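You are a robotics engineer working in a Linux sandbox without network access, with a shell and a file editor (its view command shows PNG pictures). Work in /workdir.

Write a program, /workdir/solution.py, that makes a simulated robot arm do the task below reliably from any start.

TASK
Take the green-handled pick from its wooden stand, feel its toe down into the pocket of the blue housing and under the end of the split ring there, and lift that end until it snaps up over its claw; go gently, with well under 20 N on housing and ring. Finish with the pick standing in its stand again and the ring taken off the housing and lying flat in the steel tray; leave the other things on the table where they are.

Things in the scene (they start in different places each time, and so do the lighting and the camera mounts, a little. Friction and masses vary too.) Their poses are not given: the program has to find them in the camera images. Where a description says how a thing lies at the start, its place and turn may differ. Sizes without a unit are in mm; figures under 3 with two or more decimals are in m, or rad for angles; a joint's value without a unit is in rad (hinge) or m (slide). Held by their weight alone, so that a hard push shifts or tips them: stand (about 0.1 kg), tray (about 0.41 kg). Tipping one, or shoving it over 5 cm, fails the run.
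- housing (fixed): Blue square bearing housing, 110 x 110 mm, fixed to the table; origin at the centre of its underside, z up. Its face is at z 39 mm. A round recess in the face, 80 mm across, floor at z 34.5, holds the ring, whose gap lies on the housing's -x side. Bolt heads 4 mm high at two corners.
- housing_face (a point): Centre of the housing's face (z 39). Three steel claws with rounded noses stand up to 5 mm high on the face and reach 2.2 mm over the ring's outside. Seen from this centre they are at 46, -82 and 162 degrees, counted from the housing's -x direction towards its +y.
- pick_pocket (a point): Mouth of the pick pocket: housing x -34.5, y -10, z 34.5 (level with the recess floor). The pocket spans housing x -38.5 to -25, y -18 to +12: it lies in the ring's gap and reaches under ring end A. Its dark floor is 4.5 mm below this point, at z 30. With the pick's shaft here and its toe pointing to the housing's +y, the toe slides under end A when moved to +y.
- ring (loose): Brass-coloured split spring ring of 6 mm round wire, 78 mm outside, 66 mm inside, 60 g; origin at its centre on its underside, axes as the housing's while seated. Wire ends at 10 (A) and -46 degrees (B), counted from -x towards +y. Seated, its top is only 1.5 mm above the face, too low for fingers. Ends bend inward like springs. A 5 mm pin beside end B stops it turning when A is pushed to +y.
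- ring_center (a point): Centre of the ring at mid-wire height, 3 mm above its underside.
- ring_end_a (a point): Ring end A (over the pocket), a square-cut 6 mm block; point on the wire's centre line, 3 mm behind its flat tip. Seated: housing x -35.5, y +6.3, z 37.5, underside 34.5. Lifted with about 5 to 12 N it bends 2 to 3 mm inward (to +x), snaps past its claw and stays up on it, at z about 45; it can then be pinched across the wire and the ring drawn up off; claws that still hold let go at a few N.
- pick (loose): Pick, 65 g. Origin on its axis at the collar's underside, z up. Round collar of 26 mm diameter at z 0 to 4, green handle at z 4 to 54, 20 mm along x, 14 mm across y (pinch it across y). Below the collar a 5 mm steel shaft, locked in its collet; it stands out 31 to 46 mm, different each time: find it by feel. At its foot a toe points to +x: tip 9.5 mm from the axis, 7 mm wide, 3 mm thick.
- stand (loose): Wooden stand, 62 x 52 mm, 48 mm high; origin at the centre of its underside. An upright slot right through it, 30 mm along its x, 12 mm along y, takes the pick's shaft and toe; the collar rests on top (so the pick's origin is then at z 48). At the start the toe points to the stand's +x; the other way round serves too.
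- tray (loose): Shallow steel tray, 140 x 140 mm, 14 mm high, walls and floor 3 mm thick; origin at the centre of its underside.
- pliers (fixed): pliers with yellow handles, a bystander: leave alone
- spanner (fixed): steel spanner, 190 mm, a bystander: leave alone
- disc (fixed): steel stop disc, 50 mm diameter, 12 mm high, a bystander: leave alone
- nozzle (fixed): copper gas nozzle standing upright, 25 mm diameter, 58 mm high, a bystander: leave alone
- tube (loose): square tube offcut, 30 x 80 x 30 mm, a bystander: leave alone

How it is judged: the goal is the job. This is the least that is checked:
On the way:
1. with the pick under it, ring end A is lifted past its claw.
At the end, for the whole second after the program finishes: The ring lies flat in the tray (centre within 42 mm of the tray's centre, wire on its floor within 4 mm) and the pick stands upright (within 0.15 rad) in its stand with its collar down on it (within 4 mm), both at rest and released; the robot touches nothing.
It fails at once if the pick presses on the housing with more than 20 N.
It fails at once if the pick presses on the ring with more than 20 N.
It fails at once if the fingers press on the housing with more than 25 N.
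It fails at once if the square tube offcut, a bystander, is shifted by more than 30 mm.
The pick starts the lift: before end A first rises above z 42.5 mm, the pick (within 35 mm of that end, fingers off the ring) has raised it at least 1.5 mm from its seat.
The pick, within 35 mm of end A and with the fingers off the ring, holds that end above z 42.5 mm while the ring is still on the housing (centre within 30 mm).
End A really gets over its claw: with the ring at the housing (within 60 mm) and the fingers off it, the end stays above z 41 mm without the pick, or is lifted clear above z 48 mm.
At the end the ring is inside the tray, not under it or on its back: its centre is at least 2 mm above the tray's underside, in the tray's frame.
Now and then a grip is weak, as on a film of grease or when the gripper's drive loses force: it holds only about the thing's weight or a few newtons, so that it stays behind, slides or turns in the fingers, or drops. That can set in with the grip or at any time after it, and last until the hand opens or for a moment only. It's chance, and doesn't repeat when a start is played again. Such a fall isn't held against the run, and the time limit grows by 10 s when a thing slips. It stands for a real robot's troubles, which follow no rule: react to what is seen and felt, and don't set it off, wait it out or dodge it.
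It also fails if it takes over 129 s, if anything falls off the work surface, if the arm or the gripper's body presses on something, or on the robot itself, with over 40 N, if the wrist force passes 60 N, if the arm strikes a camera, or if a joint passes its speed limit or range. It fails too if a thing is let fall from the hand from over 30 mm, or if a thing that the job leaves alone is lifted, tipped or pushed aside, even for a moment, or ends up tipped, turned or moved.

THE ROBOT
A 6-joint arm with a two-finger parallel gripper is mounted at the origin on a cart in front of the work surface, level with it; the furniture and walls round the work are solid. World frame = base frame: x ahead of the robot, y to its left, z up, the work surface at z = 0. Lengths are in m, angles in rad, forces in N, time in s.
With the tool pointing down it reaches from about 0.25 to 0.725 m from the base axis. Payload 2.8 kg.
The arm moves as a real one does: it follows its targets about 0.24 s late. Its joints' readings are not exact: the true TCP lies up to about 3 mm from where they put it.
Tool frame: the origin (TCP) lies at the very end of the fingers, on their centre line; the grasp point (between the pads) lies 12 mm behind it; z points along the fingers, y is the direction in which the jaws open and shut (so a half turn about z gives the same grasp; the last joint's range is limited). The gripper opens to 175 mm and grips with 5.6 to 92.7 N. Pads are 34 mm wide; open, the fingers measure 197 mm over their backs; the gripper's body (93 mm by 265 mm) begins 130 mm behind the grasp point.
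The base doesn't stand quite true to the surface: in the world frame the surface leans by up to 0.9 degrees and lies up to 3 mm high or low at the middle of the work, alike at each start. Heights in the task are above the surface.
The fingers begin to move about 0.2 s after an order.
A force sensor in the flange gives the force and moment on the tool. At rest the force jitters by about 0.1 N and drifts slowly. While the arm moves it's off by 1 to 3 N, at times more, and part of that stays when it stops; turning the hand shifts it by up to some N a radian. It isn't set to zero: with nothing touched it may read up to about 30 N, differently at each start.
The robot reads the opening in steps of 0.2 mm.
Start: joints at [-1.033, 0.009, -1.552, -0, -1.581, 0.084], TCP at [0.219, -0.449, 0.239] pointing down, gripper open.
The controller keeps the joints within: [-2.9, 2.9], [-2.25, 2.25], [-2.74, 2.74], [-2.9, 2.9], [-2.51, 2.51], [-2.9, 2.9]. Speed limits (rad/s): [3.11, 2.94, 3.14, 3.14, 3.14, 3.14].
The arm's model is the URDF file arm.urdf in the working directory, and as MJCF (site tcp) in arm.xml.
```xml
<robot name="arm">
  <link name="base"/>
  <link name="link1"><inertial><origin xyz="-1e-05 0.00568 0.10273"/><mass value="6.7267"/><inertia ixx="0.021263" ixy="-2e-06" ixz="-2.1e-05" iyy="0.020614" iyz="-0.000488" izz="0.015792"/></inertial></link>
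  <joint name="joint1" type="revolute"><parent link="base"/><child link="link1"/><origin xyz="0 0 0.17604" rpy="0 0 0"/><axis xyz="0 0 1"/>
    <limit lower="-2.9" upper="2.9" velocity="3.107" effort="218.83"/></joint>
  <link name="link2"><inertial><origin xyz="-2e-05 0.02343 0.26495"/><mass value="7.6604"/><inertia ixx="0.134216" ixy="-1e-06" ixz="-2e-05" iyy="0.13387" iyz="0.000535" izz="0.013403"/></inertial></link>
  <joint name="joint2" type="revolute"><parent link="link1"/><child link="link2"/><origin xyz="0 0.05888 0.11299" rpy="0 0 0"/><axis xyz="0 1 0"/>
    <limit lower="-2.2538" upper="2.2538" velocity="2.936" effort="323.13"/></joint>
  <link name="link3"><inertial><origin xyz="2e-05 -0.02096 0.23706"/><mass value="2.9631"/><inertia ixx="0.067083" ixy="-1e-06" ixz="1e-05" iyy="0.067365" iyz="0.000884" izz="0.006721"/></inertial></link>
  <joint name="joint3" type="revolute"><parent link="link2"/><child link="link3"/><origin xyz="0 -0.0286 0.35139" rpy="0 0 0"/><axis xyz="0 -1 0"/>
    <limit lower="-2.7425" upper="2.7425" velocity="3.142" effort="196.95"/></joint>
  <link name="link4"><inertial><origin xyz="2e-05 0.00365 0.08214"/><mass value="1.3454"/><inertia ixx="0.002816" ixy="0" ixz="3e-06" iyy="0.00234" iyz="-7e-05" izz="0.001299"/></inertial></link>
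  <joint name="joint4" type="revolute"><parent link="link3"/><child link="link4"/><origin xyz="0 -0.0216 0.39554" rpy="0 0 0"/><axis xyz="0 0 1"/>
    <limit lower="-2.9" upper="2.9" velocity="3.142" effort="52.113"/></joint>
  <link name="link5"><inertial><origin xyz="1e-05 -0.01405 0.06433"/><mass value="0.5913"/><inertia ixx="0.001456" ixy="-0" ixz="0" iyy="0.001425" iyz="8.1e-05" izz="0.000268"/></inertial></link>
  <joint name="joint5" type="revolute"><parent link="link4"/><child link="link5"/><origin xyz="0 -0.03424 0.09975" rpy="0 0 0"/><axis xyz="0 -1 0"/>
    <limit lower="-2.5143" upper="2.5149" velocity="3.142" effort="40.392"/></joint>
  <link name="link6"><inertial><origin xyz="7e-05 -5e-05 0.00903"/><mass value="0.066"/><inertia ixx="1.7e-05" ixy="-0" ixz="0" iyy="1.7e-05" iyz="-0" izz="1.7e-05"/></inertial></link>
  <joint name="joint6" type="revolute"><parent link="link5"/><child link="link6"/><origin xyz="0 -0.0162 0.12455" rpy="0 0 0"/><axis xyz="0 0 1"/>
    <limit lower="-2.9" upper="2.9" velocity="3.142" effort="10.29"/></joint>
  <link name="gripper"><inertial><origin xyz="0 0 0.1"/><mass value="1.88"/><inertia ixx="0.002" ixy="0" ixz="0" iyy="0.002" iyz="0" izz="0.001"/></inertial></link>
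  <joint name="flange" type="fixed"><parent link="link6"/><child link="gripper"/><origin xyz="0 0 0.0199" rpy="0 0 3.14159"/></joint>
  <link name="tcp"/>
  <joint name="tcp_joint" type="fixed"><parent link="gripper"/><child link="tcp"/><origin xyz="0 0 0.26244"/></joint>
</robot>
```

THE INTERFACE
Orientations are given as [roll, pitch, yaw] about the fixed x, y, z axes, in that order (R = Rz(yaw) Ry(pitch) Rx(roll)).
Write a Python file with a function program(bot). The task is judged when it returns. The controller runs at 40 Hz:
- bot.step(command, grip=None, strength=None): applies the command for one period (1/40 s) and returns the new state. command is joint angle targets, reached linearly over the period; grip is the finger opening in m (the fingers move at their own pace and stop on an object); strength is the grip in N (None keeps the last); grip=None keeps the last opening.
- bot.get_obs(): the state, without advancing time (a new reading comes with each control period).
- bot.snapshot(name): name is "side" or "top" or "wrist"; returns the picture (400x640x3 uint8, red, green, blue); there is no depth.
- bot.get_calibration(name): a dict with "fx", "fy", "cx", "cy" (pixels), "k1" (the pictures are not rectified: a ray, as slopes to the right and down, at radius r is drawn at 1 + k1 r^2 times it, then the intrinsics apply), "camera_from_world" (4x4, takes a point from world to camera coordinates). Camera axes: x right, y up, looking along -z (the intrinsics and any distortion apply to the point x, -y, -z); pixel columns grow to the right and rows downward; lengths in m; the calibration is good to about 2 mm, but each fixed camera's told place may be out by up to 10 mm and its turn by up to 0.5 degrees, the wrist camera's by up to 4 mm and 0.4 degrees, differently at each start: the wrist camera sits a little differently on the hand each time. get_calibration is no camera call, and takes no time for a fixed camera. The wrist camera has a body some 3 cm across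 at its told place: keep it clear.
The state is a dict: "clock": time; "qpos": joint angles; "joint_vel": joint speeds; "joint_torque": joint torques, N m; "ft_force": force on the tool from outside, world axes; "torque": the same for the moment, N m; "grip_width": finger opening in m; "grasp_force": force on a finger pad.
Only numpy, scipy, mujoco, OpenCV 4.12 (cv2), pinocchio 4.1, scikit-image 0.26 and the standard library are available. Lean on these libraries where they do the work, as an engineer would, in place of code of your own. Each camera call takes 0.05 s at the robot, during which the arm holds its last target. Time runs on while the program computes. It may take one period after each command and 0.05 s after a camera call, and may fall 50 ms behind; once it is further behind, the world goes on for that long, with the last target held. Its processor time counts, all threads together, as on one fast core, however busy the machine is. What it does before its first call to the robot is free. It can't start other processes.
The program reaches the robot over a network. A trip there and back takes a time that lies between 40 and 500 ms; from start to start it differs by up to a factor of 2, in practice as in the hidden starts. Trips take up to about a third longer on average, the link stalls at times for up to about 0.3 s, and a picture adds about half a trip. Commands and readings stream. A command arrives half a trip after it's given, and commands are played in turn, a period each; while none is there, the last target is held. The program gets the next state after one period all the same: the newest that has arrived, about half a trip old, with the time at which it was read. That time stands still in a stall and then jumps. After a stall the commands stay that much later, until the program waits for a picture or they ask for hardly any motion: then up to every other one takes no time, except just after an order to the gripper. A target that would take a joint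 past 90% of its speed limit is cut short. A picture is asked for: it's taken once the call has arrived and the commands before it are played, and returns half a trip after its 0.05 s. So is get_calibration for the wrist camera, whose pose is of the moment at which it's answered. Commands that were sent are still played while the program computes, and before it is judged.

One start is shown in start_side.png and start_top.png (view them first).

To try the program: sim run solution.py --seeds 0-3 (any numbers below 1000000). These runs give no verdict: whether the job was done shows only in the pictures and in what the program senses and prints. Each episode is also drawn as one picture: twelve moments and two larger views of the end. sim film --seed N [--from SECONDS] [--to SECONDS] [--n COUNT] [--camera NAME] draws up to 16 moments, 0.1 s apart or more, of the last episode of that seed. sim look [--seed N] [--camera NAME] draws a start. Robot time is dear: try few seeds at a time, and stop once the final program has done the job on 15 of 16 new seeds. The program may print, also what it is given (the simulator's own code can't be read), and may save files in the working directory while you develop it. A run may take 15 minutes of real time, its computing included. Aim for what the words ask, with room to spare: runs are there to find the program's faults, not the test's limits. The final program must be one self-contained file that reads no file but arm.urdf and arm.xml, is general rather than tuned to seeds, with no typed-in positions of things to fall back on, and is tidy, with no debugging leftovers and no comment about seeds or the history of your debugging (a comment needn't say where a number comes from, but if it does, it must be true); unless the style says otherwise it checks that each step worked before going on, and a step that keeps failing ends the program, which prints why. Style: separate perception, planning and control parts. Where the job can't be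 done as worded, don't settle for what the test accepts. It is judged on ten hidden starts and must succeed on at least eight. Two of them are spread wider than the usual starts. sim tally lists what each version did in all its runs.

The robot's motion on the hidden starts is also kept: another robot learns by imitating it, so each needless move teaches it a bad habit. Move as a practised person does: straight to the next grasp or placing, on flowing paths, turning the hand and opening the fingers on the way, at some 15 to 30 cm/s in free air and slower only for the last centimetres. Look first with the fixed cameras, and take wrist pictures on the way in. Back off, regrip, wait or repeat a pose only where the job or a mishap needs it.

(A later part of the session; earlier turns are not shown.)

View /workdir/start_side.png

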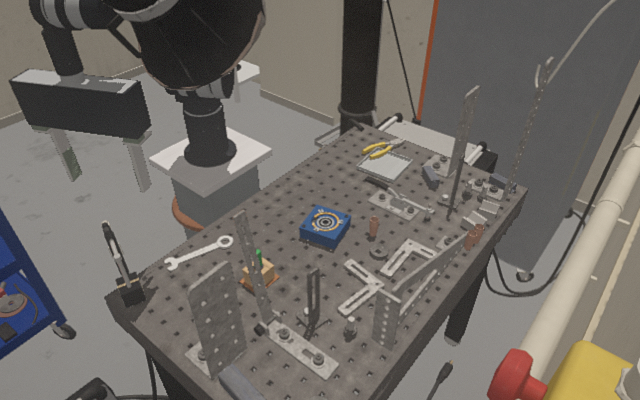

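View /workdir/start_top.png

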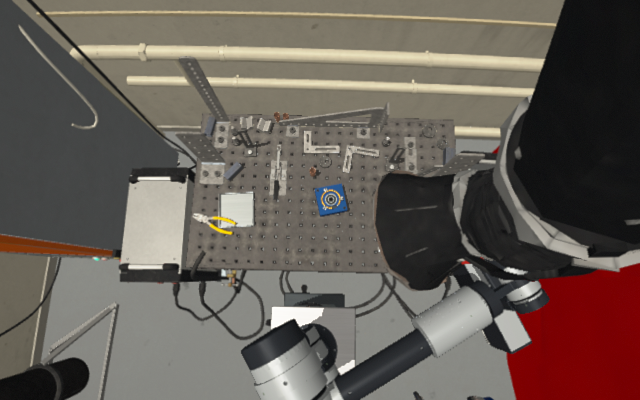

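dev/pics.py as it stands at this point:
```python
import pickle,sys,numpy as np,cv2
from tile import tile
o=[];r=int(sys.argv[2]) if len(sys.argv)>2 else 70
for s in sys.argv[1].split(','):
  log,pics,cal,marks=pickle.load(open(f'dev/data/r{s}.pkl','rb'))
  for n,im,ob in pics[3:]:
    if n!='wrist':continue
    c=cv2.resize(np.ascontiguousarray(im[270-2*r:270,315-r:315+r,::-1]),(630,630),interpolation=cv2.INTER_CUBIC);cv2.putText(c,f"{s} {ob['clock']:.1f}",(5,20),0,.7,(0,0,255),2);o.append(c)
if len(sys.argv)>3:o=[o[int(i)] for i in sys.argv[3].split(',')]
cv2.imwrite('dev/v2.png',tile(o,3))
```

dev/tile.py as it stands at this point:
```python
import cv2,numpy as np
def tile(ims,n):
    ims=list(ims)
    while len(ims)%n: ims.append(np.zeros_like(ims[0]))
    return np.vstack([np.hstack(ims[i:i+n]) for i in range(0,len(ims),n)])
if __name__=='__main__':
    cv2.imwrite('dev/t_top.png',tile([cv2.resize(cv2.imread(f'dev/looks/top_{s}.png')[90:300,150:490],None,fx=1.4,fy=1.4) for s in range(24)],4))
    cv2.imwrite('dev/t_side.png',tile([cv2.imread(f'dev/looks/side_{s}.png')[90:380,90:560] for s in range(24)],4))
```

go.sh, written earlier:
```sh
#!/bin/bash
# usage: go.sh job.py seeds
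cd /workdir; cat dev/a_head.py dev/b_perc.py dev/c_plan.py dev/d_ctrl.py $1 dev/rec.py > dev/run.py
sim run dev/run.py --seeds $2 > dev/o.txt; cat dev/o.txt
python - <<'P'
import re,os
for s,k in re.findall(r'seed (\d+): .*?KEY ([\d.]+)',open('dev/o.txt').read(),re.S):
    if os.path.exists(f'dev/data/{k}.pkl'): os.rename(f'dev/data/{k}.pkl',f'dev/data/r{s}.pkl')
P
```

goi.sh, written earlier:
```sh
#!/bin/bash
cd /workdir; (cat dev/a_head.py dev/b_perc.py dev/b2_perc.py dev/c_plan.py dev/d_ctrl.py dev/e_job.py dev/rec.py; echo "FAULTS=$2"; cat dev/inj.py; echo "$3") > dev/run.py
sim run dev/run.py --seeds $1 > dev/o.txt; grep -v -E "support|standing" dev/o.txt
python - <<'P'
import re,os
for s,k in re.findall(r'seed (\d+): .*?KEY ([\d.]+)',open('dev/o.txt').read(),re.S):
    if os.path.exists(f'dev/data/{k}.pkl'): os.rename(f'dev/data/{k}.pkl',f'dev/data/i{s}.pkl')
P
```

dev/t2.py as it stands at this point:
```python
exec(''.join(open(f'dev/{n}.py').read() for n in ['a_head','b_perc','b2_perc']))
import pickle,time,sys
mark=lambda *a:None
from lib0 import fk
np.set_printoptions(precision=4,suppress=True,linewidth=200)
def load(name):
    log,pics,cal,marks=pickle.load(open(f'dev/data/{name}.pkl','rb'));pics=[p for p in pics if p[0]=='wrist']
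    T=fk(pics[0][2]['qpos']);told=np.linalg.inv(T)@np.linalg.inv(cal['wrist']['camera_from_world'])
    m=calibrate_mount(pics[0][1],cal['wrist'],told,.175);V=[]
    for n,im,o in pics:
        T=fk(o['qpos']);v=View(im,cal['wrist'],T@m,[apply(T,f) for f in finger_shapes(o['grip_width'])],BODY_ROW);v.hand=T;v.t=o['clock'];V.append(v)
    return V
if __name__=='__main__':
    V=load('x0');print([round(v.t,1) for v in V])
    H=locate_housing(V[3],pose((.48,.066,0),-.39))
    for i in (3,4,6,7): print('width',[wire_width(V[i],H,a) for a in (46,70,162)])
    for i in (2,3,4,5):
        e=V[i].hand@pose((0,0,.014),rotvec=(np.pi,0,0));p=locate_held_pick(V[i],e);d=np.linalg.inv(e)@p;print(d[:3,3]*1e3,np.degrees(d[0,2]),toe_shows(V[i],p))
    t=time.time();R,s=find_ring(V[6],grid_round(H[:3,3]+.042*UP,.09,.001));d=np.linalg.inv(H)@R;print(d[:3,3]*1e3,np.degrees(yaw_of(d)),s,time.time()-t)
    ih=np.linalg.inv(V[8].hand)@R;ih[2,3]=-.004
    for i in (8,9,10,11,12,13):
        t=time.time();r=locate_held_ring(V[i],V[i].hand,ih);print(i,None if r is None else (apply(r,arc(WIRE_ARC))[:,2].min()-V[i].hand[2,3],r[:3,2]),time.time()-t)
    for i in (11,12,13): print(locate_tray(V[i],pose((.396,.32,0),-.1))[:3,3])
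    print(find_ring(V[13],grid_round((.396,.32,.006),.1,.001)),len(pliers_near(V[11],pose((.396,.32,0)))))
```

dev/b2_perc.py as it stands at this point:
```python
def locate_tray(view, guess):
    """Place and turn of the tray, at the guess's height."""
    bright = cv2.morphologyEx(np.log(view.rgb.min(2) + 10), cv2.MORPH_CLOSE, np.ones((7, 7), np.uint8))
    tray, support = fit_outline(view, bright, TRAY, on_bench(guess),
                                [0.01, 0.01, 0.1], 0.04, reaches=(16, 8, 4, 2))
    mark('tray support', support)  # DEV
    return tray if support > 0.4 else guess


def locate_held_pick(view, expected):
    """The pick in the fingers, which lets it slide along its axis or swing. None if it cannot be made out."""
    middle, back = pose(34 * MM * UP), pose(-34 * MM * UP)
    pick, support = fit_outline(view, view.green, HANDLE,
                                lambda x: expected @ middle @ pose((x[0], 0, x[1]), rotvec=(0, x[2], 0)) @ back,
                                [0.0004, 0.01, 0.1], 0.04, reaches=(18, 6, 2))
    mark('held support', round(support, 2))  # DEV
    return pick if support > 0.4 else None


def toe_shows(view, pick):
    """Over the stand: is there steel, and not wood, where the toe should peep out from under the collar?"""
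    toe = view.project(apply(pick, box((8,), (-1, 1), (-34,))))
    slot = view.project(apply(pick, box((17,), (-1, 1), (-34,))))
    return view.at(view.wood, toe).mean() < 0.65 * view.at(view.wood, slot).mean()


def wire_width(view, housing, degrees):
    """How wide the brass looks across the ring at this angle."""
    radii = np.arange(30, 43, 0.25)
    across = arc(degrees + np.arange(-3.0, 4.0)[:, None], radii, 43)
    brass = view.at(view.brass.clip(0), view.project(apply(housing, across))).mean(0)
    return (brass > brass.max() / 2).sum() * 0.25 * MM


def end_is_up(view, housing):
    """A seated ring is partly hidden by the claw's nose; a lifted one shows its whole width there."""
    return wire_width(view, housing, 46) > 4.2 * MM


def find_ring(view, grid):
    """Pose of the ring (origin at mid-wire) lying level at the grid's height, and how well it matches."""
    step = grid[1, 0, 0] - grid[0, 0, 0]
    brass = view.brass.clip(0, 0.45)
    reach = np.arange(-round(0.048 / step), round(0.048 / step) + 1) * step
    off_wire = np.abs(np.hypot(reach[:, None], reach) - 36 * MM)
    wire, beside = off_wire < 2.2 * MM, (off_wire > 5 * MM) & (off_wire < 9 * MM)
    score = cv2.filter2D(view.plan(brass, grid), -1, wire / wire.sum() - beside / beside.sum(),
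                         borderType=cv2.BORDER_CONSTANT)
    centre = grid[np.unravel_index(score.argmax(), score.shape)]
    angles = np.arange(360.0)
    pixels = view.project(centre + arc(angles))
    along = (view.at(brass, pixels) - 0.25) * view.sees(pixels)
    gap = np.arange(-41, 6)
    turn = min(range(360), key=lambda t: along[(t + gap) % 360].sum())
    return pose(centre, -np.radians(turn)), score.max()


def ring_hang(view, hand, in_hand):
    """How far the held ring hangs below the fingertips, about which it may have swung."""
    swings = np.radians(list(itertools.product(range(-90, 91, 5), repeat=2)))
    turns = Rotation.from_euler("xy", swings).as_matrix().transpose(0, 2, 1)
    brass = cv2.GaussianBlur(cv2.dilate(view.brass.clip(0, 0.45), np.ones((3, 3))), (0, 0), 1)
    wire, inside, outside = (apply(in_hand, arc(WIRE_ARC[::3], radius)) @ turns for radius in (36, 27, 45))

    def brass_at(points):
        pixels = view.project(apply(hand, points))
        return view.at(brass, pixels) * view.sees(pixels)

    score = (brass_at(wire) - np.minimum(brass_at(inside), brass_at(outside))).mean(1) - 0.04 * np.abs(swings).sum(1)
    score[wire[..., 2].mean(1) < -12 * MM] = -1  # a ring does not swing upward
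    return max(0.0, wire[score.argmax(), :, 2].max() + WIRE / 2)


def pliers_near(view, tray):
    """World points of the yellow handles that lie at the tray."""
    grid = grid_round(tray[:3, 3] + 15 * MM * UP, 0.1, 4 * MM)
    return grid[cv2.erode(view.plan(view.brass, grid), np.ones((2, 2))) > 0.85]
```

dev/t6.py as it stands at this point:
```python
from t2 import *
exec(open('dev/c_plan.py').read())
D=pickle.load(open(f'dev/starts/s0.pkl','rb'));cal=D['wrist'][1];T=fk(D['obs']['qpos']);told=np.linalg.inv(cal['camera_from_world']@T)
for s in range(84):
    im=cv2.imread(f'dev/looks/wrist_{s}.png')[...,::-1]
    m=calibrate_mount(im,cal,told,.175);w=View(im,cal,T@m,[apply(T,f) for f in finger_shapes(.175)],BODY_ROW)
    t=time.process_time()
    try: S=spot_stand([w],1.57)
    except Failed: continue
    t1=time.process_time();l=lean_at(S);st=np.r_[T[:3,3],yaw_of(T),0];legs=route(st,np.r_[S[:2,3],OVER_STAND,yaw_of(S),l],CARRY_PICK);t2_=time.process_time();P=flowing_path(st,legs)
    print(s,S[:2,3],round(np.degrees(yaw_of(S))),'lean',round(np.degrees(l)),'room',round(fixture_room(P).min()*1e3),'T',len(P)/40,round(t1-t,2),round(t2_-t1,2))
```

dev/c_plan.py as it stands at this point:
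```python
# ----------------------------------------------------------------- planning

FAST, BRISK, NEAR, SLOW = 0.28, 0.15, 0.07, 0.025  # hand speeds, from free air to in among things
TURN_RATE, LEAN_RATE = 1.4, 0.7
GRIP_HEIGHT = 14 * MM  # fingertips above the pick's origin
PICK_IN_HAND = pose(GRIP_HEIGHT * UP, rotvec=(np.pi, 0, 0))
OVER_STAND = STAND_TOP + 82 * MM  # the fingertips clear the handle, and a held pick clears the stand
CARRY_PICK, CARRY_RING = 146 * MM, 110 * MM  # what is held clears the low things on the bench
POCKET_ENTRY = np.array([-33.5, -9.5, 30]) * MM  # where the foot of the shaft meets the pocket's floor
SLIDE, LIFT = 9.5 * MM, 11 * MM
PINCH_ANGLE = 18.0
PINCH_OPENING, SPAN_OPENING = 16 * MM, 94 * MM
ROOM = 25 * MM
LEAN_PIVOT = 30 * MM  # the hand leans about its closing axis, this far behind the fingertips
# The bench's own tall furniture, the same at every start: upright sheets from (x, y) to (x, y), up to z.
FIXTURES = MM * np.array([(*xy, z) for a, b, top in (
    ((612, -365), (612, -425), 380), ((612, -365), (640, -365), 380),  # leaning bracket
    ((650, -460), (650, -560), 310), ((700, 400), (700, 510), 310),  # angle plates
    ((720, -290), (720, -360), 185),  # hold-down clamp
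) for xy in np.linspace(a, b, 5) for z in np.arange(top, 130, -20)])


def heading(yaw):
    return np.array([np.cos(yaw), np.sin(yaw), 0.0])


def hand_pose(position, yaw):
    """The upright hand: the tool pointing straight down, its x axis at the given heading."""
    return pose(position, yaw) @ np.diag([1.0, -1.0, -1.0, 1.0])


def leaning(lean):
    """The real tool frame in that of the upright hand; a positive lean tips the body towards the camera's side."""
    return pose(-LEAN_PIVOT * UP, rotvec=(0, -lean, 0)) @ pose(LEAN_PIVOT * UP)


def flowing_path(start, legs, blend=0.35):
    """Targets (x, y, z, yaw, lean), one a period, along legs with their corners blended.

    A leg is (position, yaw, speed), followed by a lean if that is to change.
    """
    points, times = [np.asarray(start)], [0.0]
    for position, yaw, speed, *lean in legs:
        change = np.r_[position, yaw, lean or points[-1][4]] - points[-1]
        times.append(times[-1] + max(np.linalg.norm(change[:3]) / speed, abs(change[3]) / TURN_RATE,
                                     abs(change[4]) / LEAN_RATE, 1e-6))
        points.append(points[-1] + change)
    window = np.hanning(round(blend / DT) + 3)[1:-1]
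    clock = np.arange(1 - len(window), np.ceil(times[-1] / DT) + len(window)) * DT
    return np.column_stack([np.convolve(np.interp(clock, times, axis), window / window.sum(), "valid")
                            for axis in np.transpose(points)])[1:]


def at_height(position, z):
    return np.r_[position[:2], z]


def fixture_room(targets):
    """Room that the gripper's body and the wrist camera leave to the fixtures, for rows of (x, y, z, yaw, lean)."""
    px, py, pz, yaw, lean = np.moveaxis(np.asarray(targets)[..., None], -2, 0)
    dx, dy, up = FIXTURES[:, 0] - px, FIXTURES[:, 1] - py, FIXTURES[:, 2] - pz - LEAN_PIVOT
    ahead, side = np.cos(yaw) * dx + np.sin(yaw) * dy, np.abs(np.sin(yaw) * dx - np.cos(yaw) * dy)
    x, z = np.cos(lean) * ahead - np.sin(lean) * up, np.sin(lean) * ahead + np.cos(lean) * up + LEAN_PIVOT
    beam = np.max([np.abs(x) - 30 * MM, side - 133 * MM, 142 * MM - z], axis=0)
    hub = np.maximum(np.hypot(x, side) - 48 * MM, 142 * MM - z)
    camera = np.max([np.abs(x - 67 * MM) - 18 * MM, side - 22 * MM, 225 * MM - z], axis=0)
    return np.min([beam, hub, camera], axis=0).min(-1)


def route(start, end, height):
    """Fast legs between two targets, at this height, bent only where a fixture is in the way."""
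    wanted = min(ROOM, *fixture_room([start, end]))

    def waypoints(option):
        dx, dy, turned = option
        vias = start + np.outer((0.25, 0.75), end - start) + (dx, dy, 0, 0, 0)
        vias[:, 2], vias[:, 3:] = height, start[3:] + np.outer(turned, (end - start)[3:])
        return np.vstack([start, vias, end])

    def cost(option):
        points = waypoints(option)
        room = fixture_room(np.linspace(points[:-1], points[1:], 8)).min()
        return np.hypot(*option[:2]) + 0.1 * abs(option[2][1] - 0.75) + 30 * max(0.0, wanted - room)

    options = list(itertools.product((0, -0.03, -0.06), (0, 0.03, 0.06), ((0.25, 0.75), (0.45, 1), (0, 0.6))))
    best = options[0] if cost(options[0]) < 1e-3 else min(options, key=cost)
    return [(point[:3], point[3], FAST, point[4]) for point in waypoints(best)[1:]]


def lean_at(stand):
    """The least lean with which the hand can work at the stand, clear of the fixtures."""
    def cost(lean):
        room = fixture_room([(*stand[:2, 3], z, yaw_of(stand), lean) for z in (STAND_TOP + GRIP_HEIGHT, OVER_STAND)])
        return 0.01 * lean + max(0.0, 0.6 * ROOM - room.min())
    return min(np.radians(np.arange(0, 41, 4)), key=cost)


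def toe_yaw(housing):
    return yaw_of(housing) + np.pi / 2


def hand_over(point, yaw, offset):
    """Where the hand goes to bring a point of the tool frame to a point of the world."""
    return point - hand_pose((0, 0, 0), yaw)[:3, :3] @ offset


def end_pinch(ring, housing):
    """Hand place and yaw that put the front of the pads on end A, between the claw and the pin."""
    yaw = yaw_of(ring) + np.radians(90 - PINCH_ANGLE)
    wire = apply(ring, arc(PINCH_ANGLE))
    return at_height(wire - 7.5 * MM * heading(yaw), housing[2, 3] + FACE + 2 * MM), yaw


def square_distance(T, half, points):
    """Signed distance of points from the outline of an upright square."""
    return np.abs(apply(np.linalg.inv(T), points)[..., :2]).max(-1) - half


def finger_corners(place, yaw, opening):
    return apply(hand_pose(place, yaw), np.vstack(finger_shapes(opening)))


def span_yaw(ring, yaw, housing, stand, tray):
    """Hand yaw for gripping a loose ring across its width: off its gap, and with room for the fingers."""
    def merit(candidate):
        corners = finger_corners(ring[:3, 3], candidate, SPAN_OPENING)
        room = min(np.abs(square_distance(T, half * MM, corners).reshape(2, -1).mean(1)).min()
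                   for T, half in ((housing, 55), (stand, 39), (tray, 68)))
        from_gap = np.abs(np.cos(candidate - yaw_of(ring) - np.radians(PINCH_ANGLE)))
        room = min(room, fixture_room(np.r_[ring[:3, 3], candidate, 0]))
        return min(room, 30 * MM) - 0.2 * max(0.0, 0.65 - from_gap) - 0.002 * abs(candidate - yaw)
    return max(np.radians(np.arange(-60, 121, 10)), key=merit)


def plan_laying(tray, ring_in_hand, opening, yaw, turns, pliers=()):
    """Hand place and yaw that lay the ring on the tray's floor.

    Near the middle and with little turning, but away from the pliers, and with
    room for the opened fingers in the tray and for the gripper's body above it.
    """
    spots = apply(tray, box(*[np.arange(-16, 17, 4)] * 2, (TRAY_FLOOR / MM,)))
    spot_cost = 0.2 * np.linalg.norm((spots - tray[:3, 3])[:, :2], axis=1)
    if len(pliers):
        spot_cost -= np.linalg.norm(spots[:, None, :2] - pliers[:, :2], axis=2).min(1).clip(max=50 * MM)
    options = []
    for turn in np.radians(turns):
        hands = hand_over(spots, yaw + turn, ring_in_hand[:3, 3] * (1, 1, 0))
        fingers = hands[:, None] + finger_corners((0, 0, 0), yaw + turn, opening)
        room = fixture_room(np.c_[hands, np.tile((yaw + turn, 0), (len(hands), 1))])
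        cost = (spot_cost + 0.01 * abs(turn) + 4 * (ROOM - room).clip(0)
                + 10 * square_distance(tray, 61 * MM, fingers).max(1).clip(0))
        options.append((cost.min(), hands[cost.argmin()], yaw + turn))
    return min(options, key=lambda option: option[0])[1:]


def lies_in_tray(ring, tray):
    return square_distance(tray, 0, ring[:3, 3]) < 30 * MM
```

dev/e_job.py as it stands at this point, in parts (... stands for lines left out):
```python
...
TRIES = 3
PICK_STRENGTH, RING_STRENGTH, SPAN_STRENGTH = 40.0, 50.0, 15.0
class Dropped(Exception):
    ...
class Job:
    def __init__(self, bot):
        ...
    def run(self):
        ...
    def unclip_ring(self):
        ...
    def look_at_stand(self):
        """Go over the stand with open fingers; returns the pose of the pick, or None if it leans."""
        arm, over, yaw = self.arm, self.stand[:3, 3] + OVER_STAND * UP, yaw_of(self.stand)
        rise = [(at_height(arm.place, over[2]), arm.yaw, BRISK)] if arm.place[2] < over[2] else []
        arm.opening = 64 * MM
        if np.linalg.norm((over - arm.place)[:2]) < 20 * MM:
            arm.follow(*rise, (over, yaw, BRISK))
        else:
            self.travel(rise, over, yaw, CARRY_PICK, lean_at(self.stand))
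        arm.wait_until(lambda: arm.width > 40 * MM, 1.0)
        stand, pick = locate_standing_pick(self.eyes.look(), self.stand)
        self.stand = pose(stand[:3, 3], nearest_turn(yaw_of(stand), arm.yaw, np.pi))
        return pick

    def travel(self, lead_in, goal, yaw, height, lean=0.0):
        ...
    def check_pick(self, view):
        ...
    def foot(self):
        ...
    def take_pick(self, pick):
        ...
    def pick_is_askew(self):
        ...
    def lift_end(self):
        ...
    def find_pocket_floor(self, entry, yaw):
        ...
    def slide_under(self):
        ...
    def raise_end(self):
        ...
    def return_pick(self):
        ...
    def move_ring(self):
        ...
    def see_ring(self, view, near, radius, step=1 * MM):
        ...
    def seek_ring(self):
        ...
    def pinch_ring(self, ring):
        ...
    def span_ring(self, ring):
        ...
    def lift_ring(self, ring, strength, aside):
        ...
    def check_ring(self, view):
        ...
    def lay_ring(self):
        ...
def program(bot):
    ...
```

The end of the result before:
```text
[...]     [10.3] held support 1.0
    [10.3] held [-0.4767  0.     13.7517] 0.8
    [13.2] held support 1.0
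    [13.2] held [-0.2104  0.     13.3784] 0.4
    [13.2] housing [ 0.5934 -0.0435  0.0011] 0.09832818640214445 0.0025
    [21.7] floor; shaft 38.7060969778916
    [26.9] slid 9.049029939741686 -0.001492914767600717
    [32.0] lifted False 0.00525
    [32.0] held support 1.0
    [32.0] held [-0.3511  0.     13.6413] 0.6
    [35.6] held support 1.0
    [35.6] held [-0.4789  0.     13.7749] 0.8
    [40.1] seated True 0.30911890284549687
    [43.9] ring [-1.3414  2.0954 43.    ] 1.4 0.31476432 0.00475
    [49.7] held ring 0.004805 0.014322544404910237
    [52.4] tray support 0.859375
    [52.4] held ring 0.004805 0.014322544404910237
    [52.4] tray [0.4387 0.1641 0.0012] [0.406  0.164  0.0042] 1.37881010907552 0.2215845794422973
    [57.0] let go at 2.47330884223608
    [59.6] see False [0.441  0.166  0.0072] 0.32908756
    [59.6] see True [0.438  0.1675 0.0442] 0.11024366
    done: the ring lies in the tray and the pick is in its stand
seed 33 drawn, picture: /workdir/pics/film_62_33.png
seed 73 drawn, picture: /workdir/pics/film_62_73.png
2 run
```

```bash
cd /workdir; python dev/pics.py 73,33 90 0,1,2,3,4,5; cat > dev/t7.py <<'E'
exec(open('dev/t2.py').read().split("if __name__")[0])
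from tile import tile
o=[]
for name,i in (('r73',2),('r33',2),('r17',2),('r18',2),('r5',2),('r8',2)):
    V=load(name);v=V[i]
    lean=np.arcsin(np.clip(np.linalg.norm(v.hand[:2,2]),0,1))
    up=v.hand@pose((0,0,-.03),rotvec=(0,lean,0))@pose((0,0,.03))
    e=up@pose((0,0,.014),rotvec=(np.pi,0,0));p=locate_held_pick(v,e)
    if p is None: print(name,'none');continue
    im=cv2.resize(v.rgb.astype(np.uint8)[:,:,::-1].copy(),None,fx=4,fy=4,interpolation=cv2.INTER_CUBIC)
    for pts,c in (([(8,0,-34)],(0,0,255)),([(17,0,-34)],(255,0,0)),([(9.5,3.5,-31),(9.5,-3.5,-31),(9.5,3.5,-46),(9.5,-3.5,-46),(0,0,-31),(0,0,-46)],(0,255,255))):
        for px in v.project(apply(p,np.array(pts)*MM)): cv2.circle(im,tuple((px*4+1.5).astype(int)),2,c,-1)
    c=(v.project(p[:3,3])*4).astype(int);o.append(im[c[1]-250:c[1]+250,c[0]-250:c[0]+250])
    print(name,np.degrees(lean),[v.at(v.wood,v.project(apply(p,box((x,),(-1,1),(-34,))))).mean().round(2) for x in (8,17)])
cv2.imwrite('dev/v.png',tile(o,3))
E
PYTHONPATH=dev python dev/t7.py
```

View /workdir/dev/v.png

```text
Traceback (most recent call last):
  File "/workdir/dev/t7.py", line 1, in <module>
    exec(open('dev/t2.py').read().split("if __name__")[0])
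    ~~~~^^^^^^^^^^^^^^^^^^^^^^^^^^^^^^^^^^^^^^^^^^^^^^^^^^
  File "<string>", line 1, in <module>
  File "<string>", line 8, in <module>
ModuleNotFoundError: No module named 'cv2'
```

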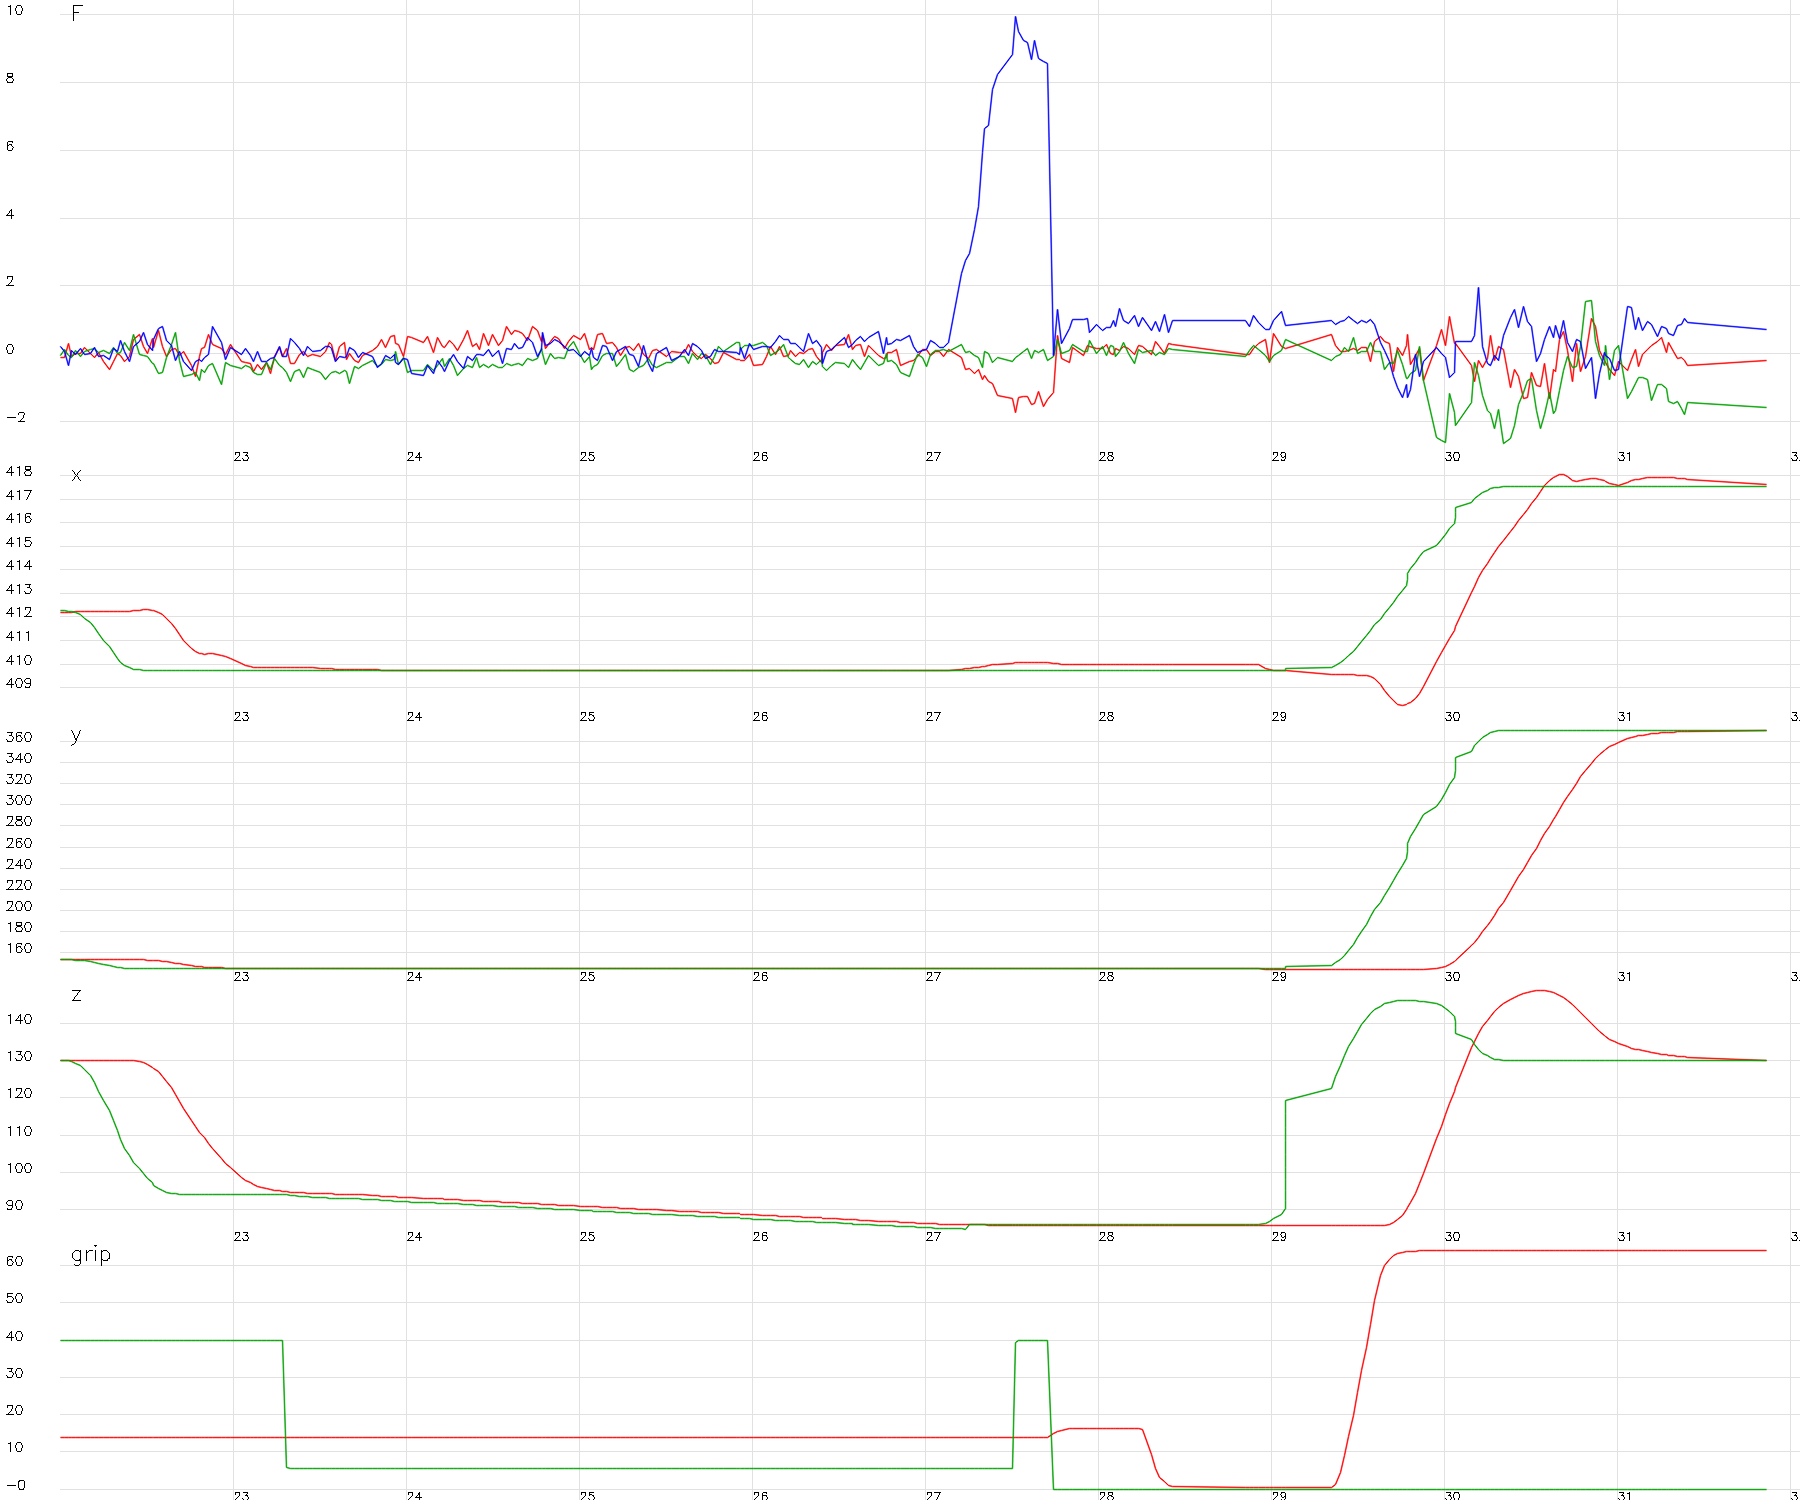

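```bash
cd /workdir; python dev/t7.py
```

View /workdir/dev/v.png

```text
r73 40.003187093105524 [np.float32(0.03), np.float32(0.02)]
r33 16.014008572092163 [np.float32(0.02), np.float32(0.84)]
r17 0.053695993235676164 [np.float32(0.17), np.float32(0.82)]
r18 0.040935919201351444 [np.float32(0.18), np.float32(0.82)]
r5 0.002685446638114944 [np.float32(0.07), np.float32(0.88)]
r8 0.07770274110792573 [np.float32(0.21), np.float32(0.93)]
```

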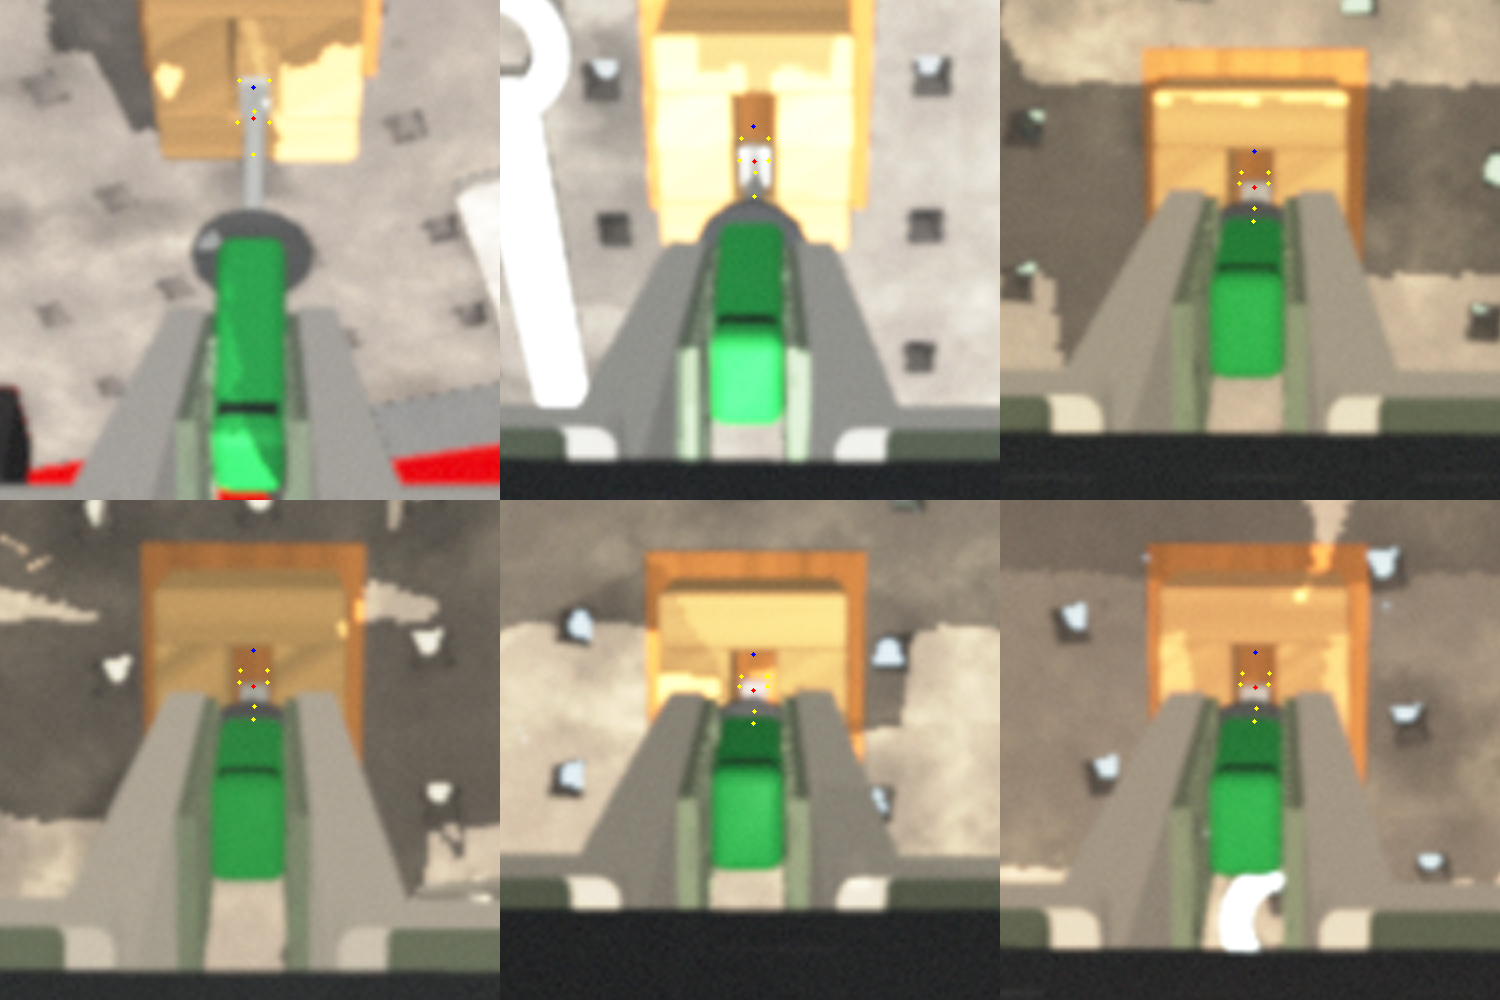

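```bash
cd /workdir; python - <<'E'
import re
def sub(f,a,b):
    s=open(f).read(); assert s.count(a)==1,(f,a); open(f,'w').write(s.replace(a,b))
sub('dev/b2_perc.py','''    slot = view.project(apply(pick, box((17,), (-1, 1), (-34,))))
    return view.at(view.wood, toe).mean() < 0.65 * view.at(view.wood, slot).mean()
''','''    mark('toe', view.at(view.wood, toe).mean())  # DEV
    return view.at(view.wood, toe).mean() < 0.5
''')
sub('dev/c_plan.py','''    def cost(option):
        points = waypoints(option)
        room = fixture_room(np.linspace(points[:-1], points[1:], 8)).min()
        return np.hypot(*option[:2]) + 0.1 * abs(option[2][1] - 0.75) + 30 * max(0.0, wanted - room)
''','''    def room(option):
        points = waypoints(option)
        return fixture_room(np.linspace(points[:-1], points[1:], 8)).min()

    def cost(option):
        return np.hypot(*option[:2]) + 0.1 * abs(option[2][1] - 0.75) + 30 * max(0.0, wanted - room(option))
''')
sub('dev/c_plan.py','''min(options, key=cost)
    return [''','''min(options, key=cost)
    mark('route', best, room(best))  # DEV
    if room(best) < -15 * MM:
        raise Failed("the bench's fixtures leave the hand no room")
    return [''')
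sub('dev/e_job.py','''        if np.linalg.norm((over - arm.place)[:2]) < 20 * MM:
            arm.follow(*rise''','''        if np.linalg.norm((over - arm.place)[:2]) < 20 * MM and abs(yaw - arm.yaw) < 0.3:
            arm.follow(*rise''')
E
dev/go.sh dev/e_job.py 73,40
```

```text
seed 73: ran (51.56 s, 0.56 s of it while the program computed)
  peaks (forces smoothed over 0.04 s; joint_speed as a share of its limit): {'wrist_N': 10.53, 'joint_speed': 0.28}
  printed:
    KEY 5.0798
    [1.6] standing [(0.93, 1.0)]
    [1.6] route (0, 0.06, (0.45, 1)) 0.01397518492258154
    [5.3] standing [(0.95, 1.0)]
    [5.3] stand [ 0.5442 -0.3675  0.    ] 1.2287940042812118 [-0.0011  0.0014  0.048 ]
    [8.9] held support 1.0
    [8.9] held [-1.9487  0.     14.5995] 3.4
    [8.9] toe 0.037521645
    [8.9] route (0, 0, (0.25, 0.75)) 0.013799952374359936
    [11.5] held support 1.0
    [11.5] held [-0.5944  0.     13.875 ] 1.3
    [11.5] housing [ 0.5985 -0.0577 -0.0004] -0.17805468993372586 0.0022500000000000003
    [15.3] floor; shaft 46.35232301281989
    [19.7] slid 9.042795073033277 0.008776656831938068
    [24.3] lifted False 0.0055
    [24.3] held support 1.0
    [24.3] held [-0.464   0.     13.7857] 1.2
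    [24.3] route (0, 0, (0.25, 0.75)) 0.01599038236014884
    [27.6] held support 1.0
    [27.6] held [-1.7436  0.     14.4699] 3.4
    [32.1] seated True -0.31340980140061314
    [32.7] route (0, 0, (0.25, 0.75)) 0.016083252593630644
    [35.7] ring [-0.87    2.3903 43.    ] 0.1 0.3130444 0.0045000000000000005
    [41.0] held ring 0.004805 0.013027346211500288
    [41.1] route (0, 0, (0.25, 0.75)) 0.12378824834546043
    [43.5] tray support 0.8571428571428571
    [43.5] held ring 0.004805 0.013027346211500288
    [43.6] tray [0.4185 0.137  0.0008] [0.3872 0.1471 0.0038] 1.0821041362364847 0.2851810792342784
    [47.5] let go at 2.483212664953923
    [50.0] see False [0.4222 0.1386 0.0068] 0.3300239
    [50.0] see True [0.4207 0.1401 0.0438] 0.105156906
    done: the ring lies in the tray and the pick is in its stand
seed 40: ran (56.3 s, 0.54 s of it while the program computed)
  peaks (forces smoothed over 0.04 s; joint_speed as a share of its limit): {'wrist_N': 9.91, 'joint_speed': 0.29}
  printed:
    KEY 1.8577
    [1.7] standing [(0.99, 0.95)]
    [1.7] route (-0.03, 0.03, (0.25, 0.75)) 0.02028706351686066
    [5.0] standing [(0.99, 1.0)]
    [5.0] stand [ 0.4801 -0.311   0.    ] 1.2715020644783435 [-0.0005  0.0014  0.048 ]
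    [8.6] held support 1.0
    [8.6] held [-0.6646  0.     13.51  ] 1.1
    [8.6] toe 0.06680515
    [8.6] route (0, 0, (0.25, 0.75)) 0.022091614100933257
    [11.2] held support 1.0
    [11.2] held [-0.604   0.     13.4995] 1.1
    [11.2] housing [ 0.5102 -0.0288 -0.0008] -0.36273538231113256 0.003
    [19.8] floor; shaft 35.328123056486696
    [24.3] slid 9.036620472909554 0.0006626915329543959
    [29.0] lifted False 0.0055
    [29.0] held support 1.0
    [29.0] held [-0.6479  0.     13.4273] 1.2
    [29.0] route (0, 0, (0.25, 0.75)) 0.020060415355526343
    [32.4] held support 1.0
    [32.4] held [-0.5999  0.     13.4304] 1.1
    [36.4] seated True 0.6705649597786439
    [37.0] route (0, 0, (0.25, 0.75)) 0.018978922554340028
    [40.0] ring [-0.9597  2.2776 43.    ] 1.7 0.3198266 0.005
    [45.5] held ring 0.004805 0.006771227455455931
    [45.6] route (0, 0, (0.25, 0.75)) 0.15497417920132173
    [48.1] tray support 0.7711442786069652
    [48.1] held ring 0.004805 0.006771227455455931
    [48.2] tray [0.5185 0.2561 0.0004] [0.4893 0.2715 0.0034] 0.9250245035569944 0.14447398531953187
    [52.3] let go at 2.444075717247925
    [54.7] see False [0.5243 0.257  0.0064] 0.31131753
    [54.7] see True [0.5213 0.26   0.0434] 0.112045094
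    done: the ring lies in the tray and the pick is in its stand
seed 40 drawn, picture: /workdir/pics/film_64_40.png
seed 73 drawn, picture: /workdir/pics/film_64_73.png
2 run
```

View /workdir/pics/film_64_73.png

```bash
cd /workdir; cat dev/goi.sh; cat dev/rec.py; ls
```

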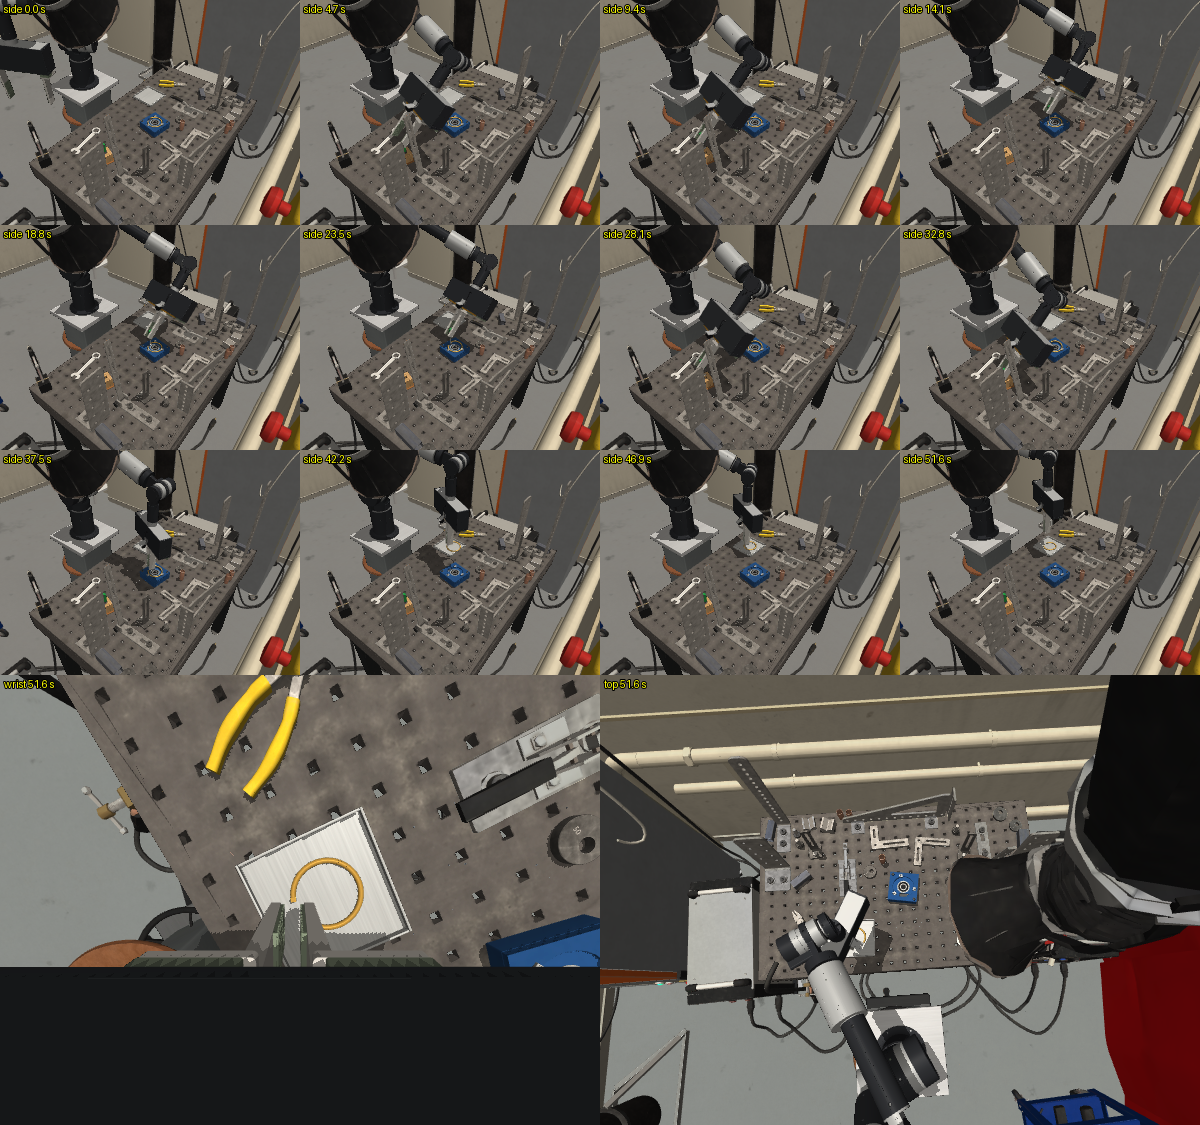

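```text
#!/bin/bash
cd /workdir; (cat dev/a_head.py dev/b_perc.py dev/b2_perc.py dev/c_plan.py dev/d_ctrl.py dev/e_job.py dev/rec.py; echo "FAULTS=$2"; cat dev/inj.py; echo "$3") > dev/run.py
sim run dev/run.py --seeds $1 > dev/o.txt; grep -v -E "support|standing" dev/o.txt
python - <<'P'
import re,os
for s,k in re.findall(r'seed (\d+): .*?KEY ([\d.]+)',open('dev/o.txt').read(),re.S):
    if os.path.exists(f'dev/data/{k}.pkl'): os.rename(f'dev/data/{k}.pkl',f'dev/data/i{s}.pkl')
P

import pickle as _pk
class _Rec:
    def __init__(s,b): s.b=b;s.log=[];s.pics=[];s.cal={};s.marks=[]
    def step(s,q,g=None,st=None):
        o=s.b.step(q,g,st);s.log.append((np.array(q),g,st,o));return o
    def get_obs(s): return s.b.get_obs()
    def snapshot(s,n):
        im=s.b.snapshot(n);s.pics.append((n,im,s.b.get_obs()));return im
    def get_calibration(s,n):
        s.cal[n]=s.b.get_calibration(n);return s.cal[n]
_program=program
def mark(*a):
    t=_R.b.get_obs()['clock'];_R.marks.append((t,a));print(f'[{t:.1f}]',*a)
def program(bot):
    global _R
    np.set_printoptions(precision=4,suppress=True,linewidth=200)
    _R=_Rec(bot);k=f"{abs(bot.get_obs()['ft_force'][0]):.4f}";print('KEY',k)
    try: _program(_R)
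    except Exception:
        import traceback;print(traceback.format_exc())
    finally: _pk.dump((_R.log,_R.pics,_R.cal,_R.marks),open(f'dev/data/{k}.pkl','wb'))
arm.urdf
arm.xml
dev
pics
start_side.png
start_top.png
```

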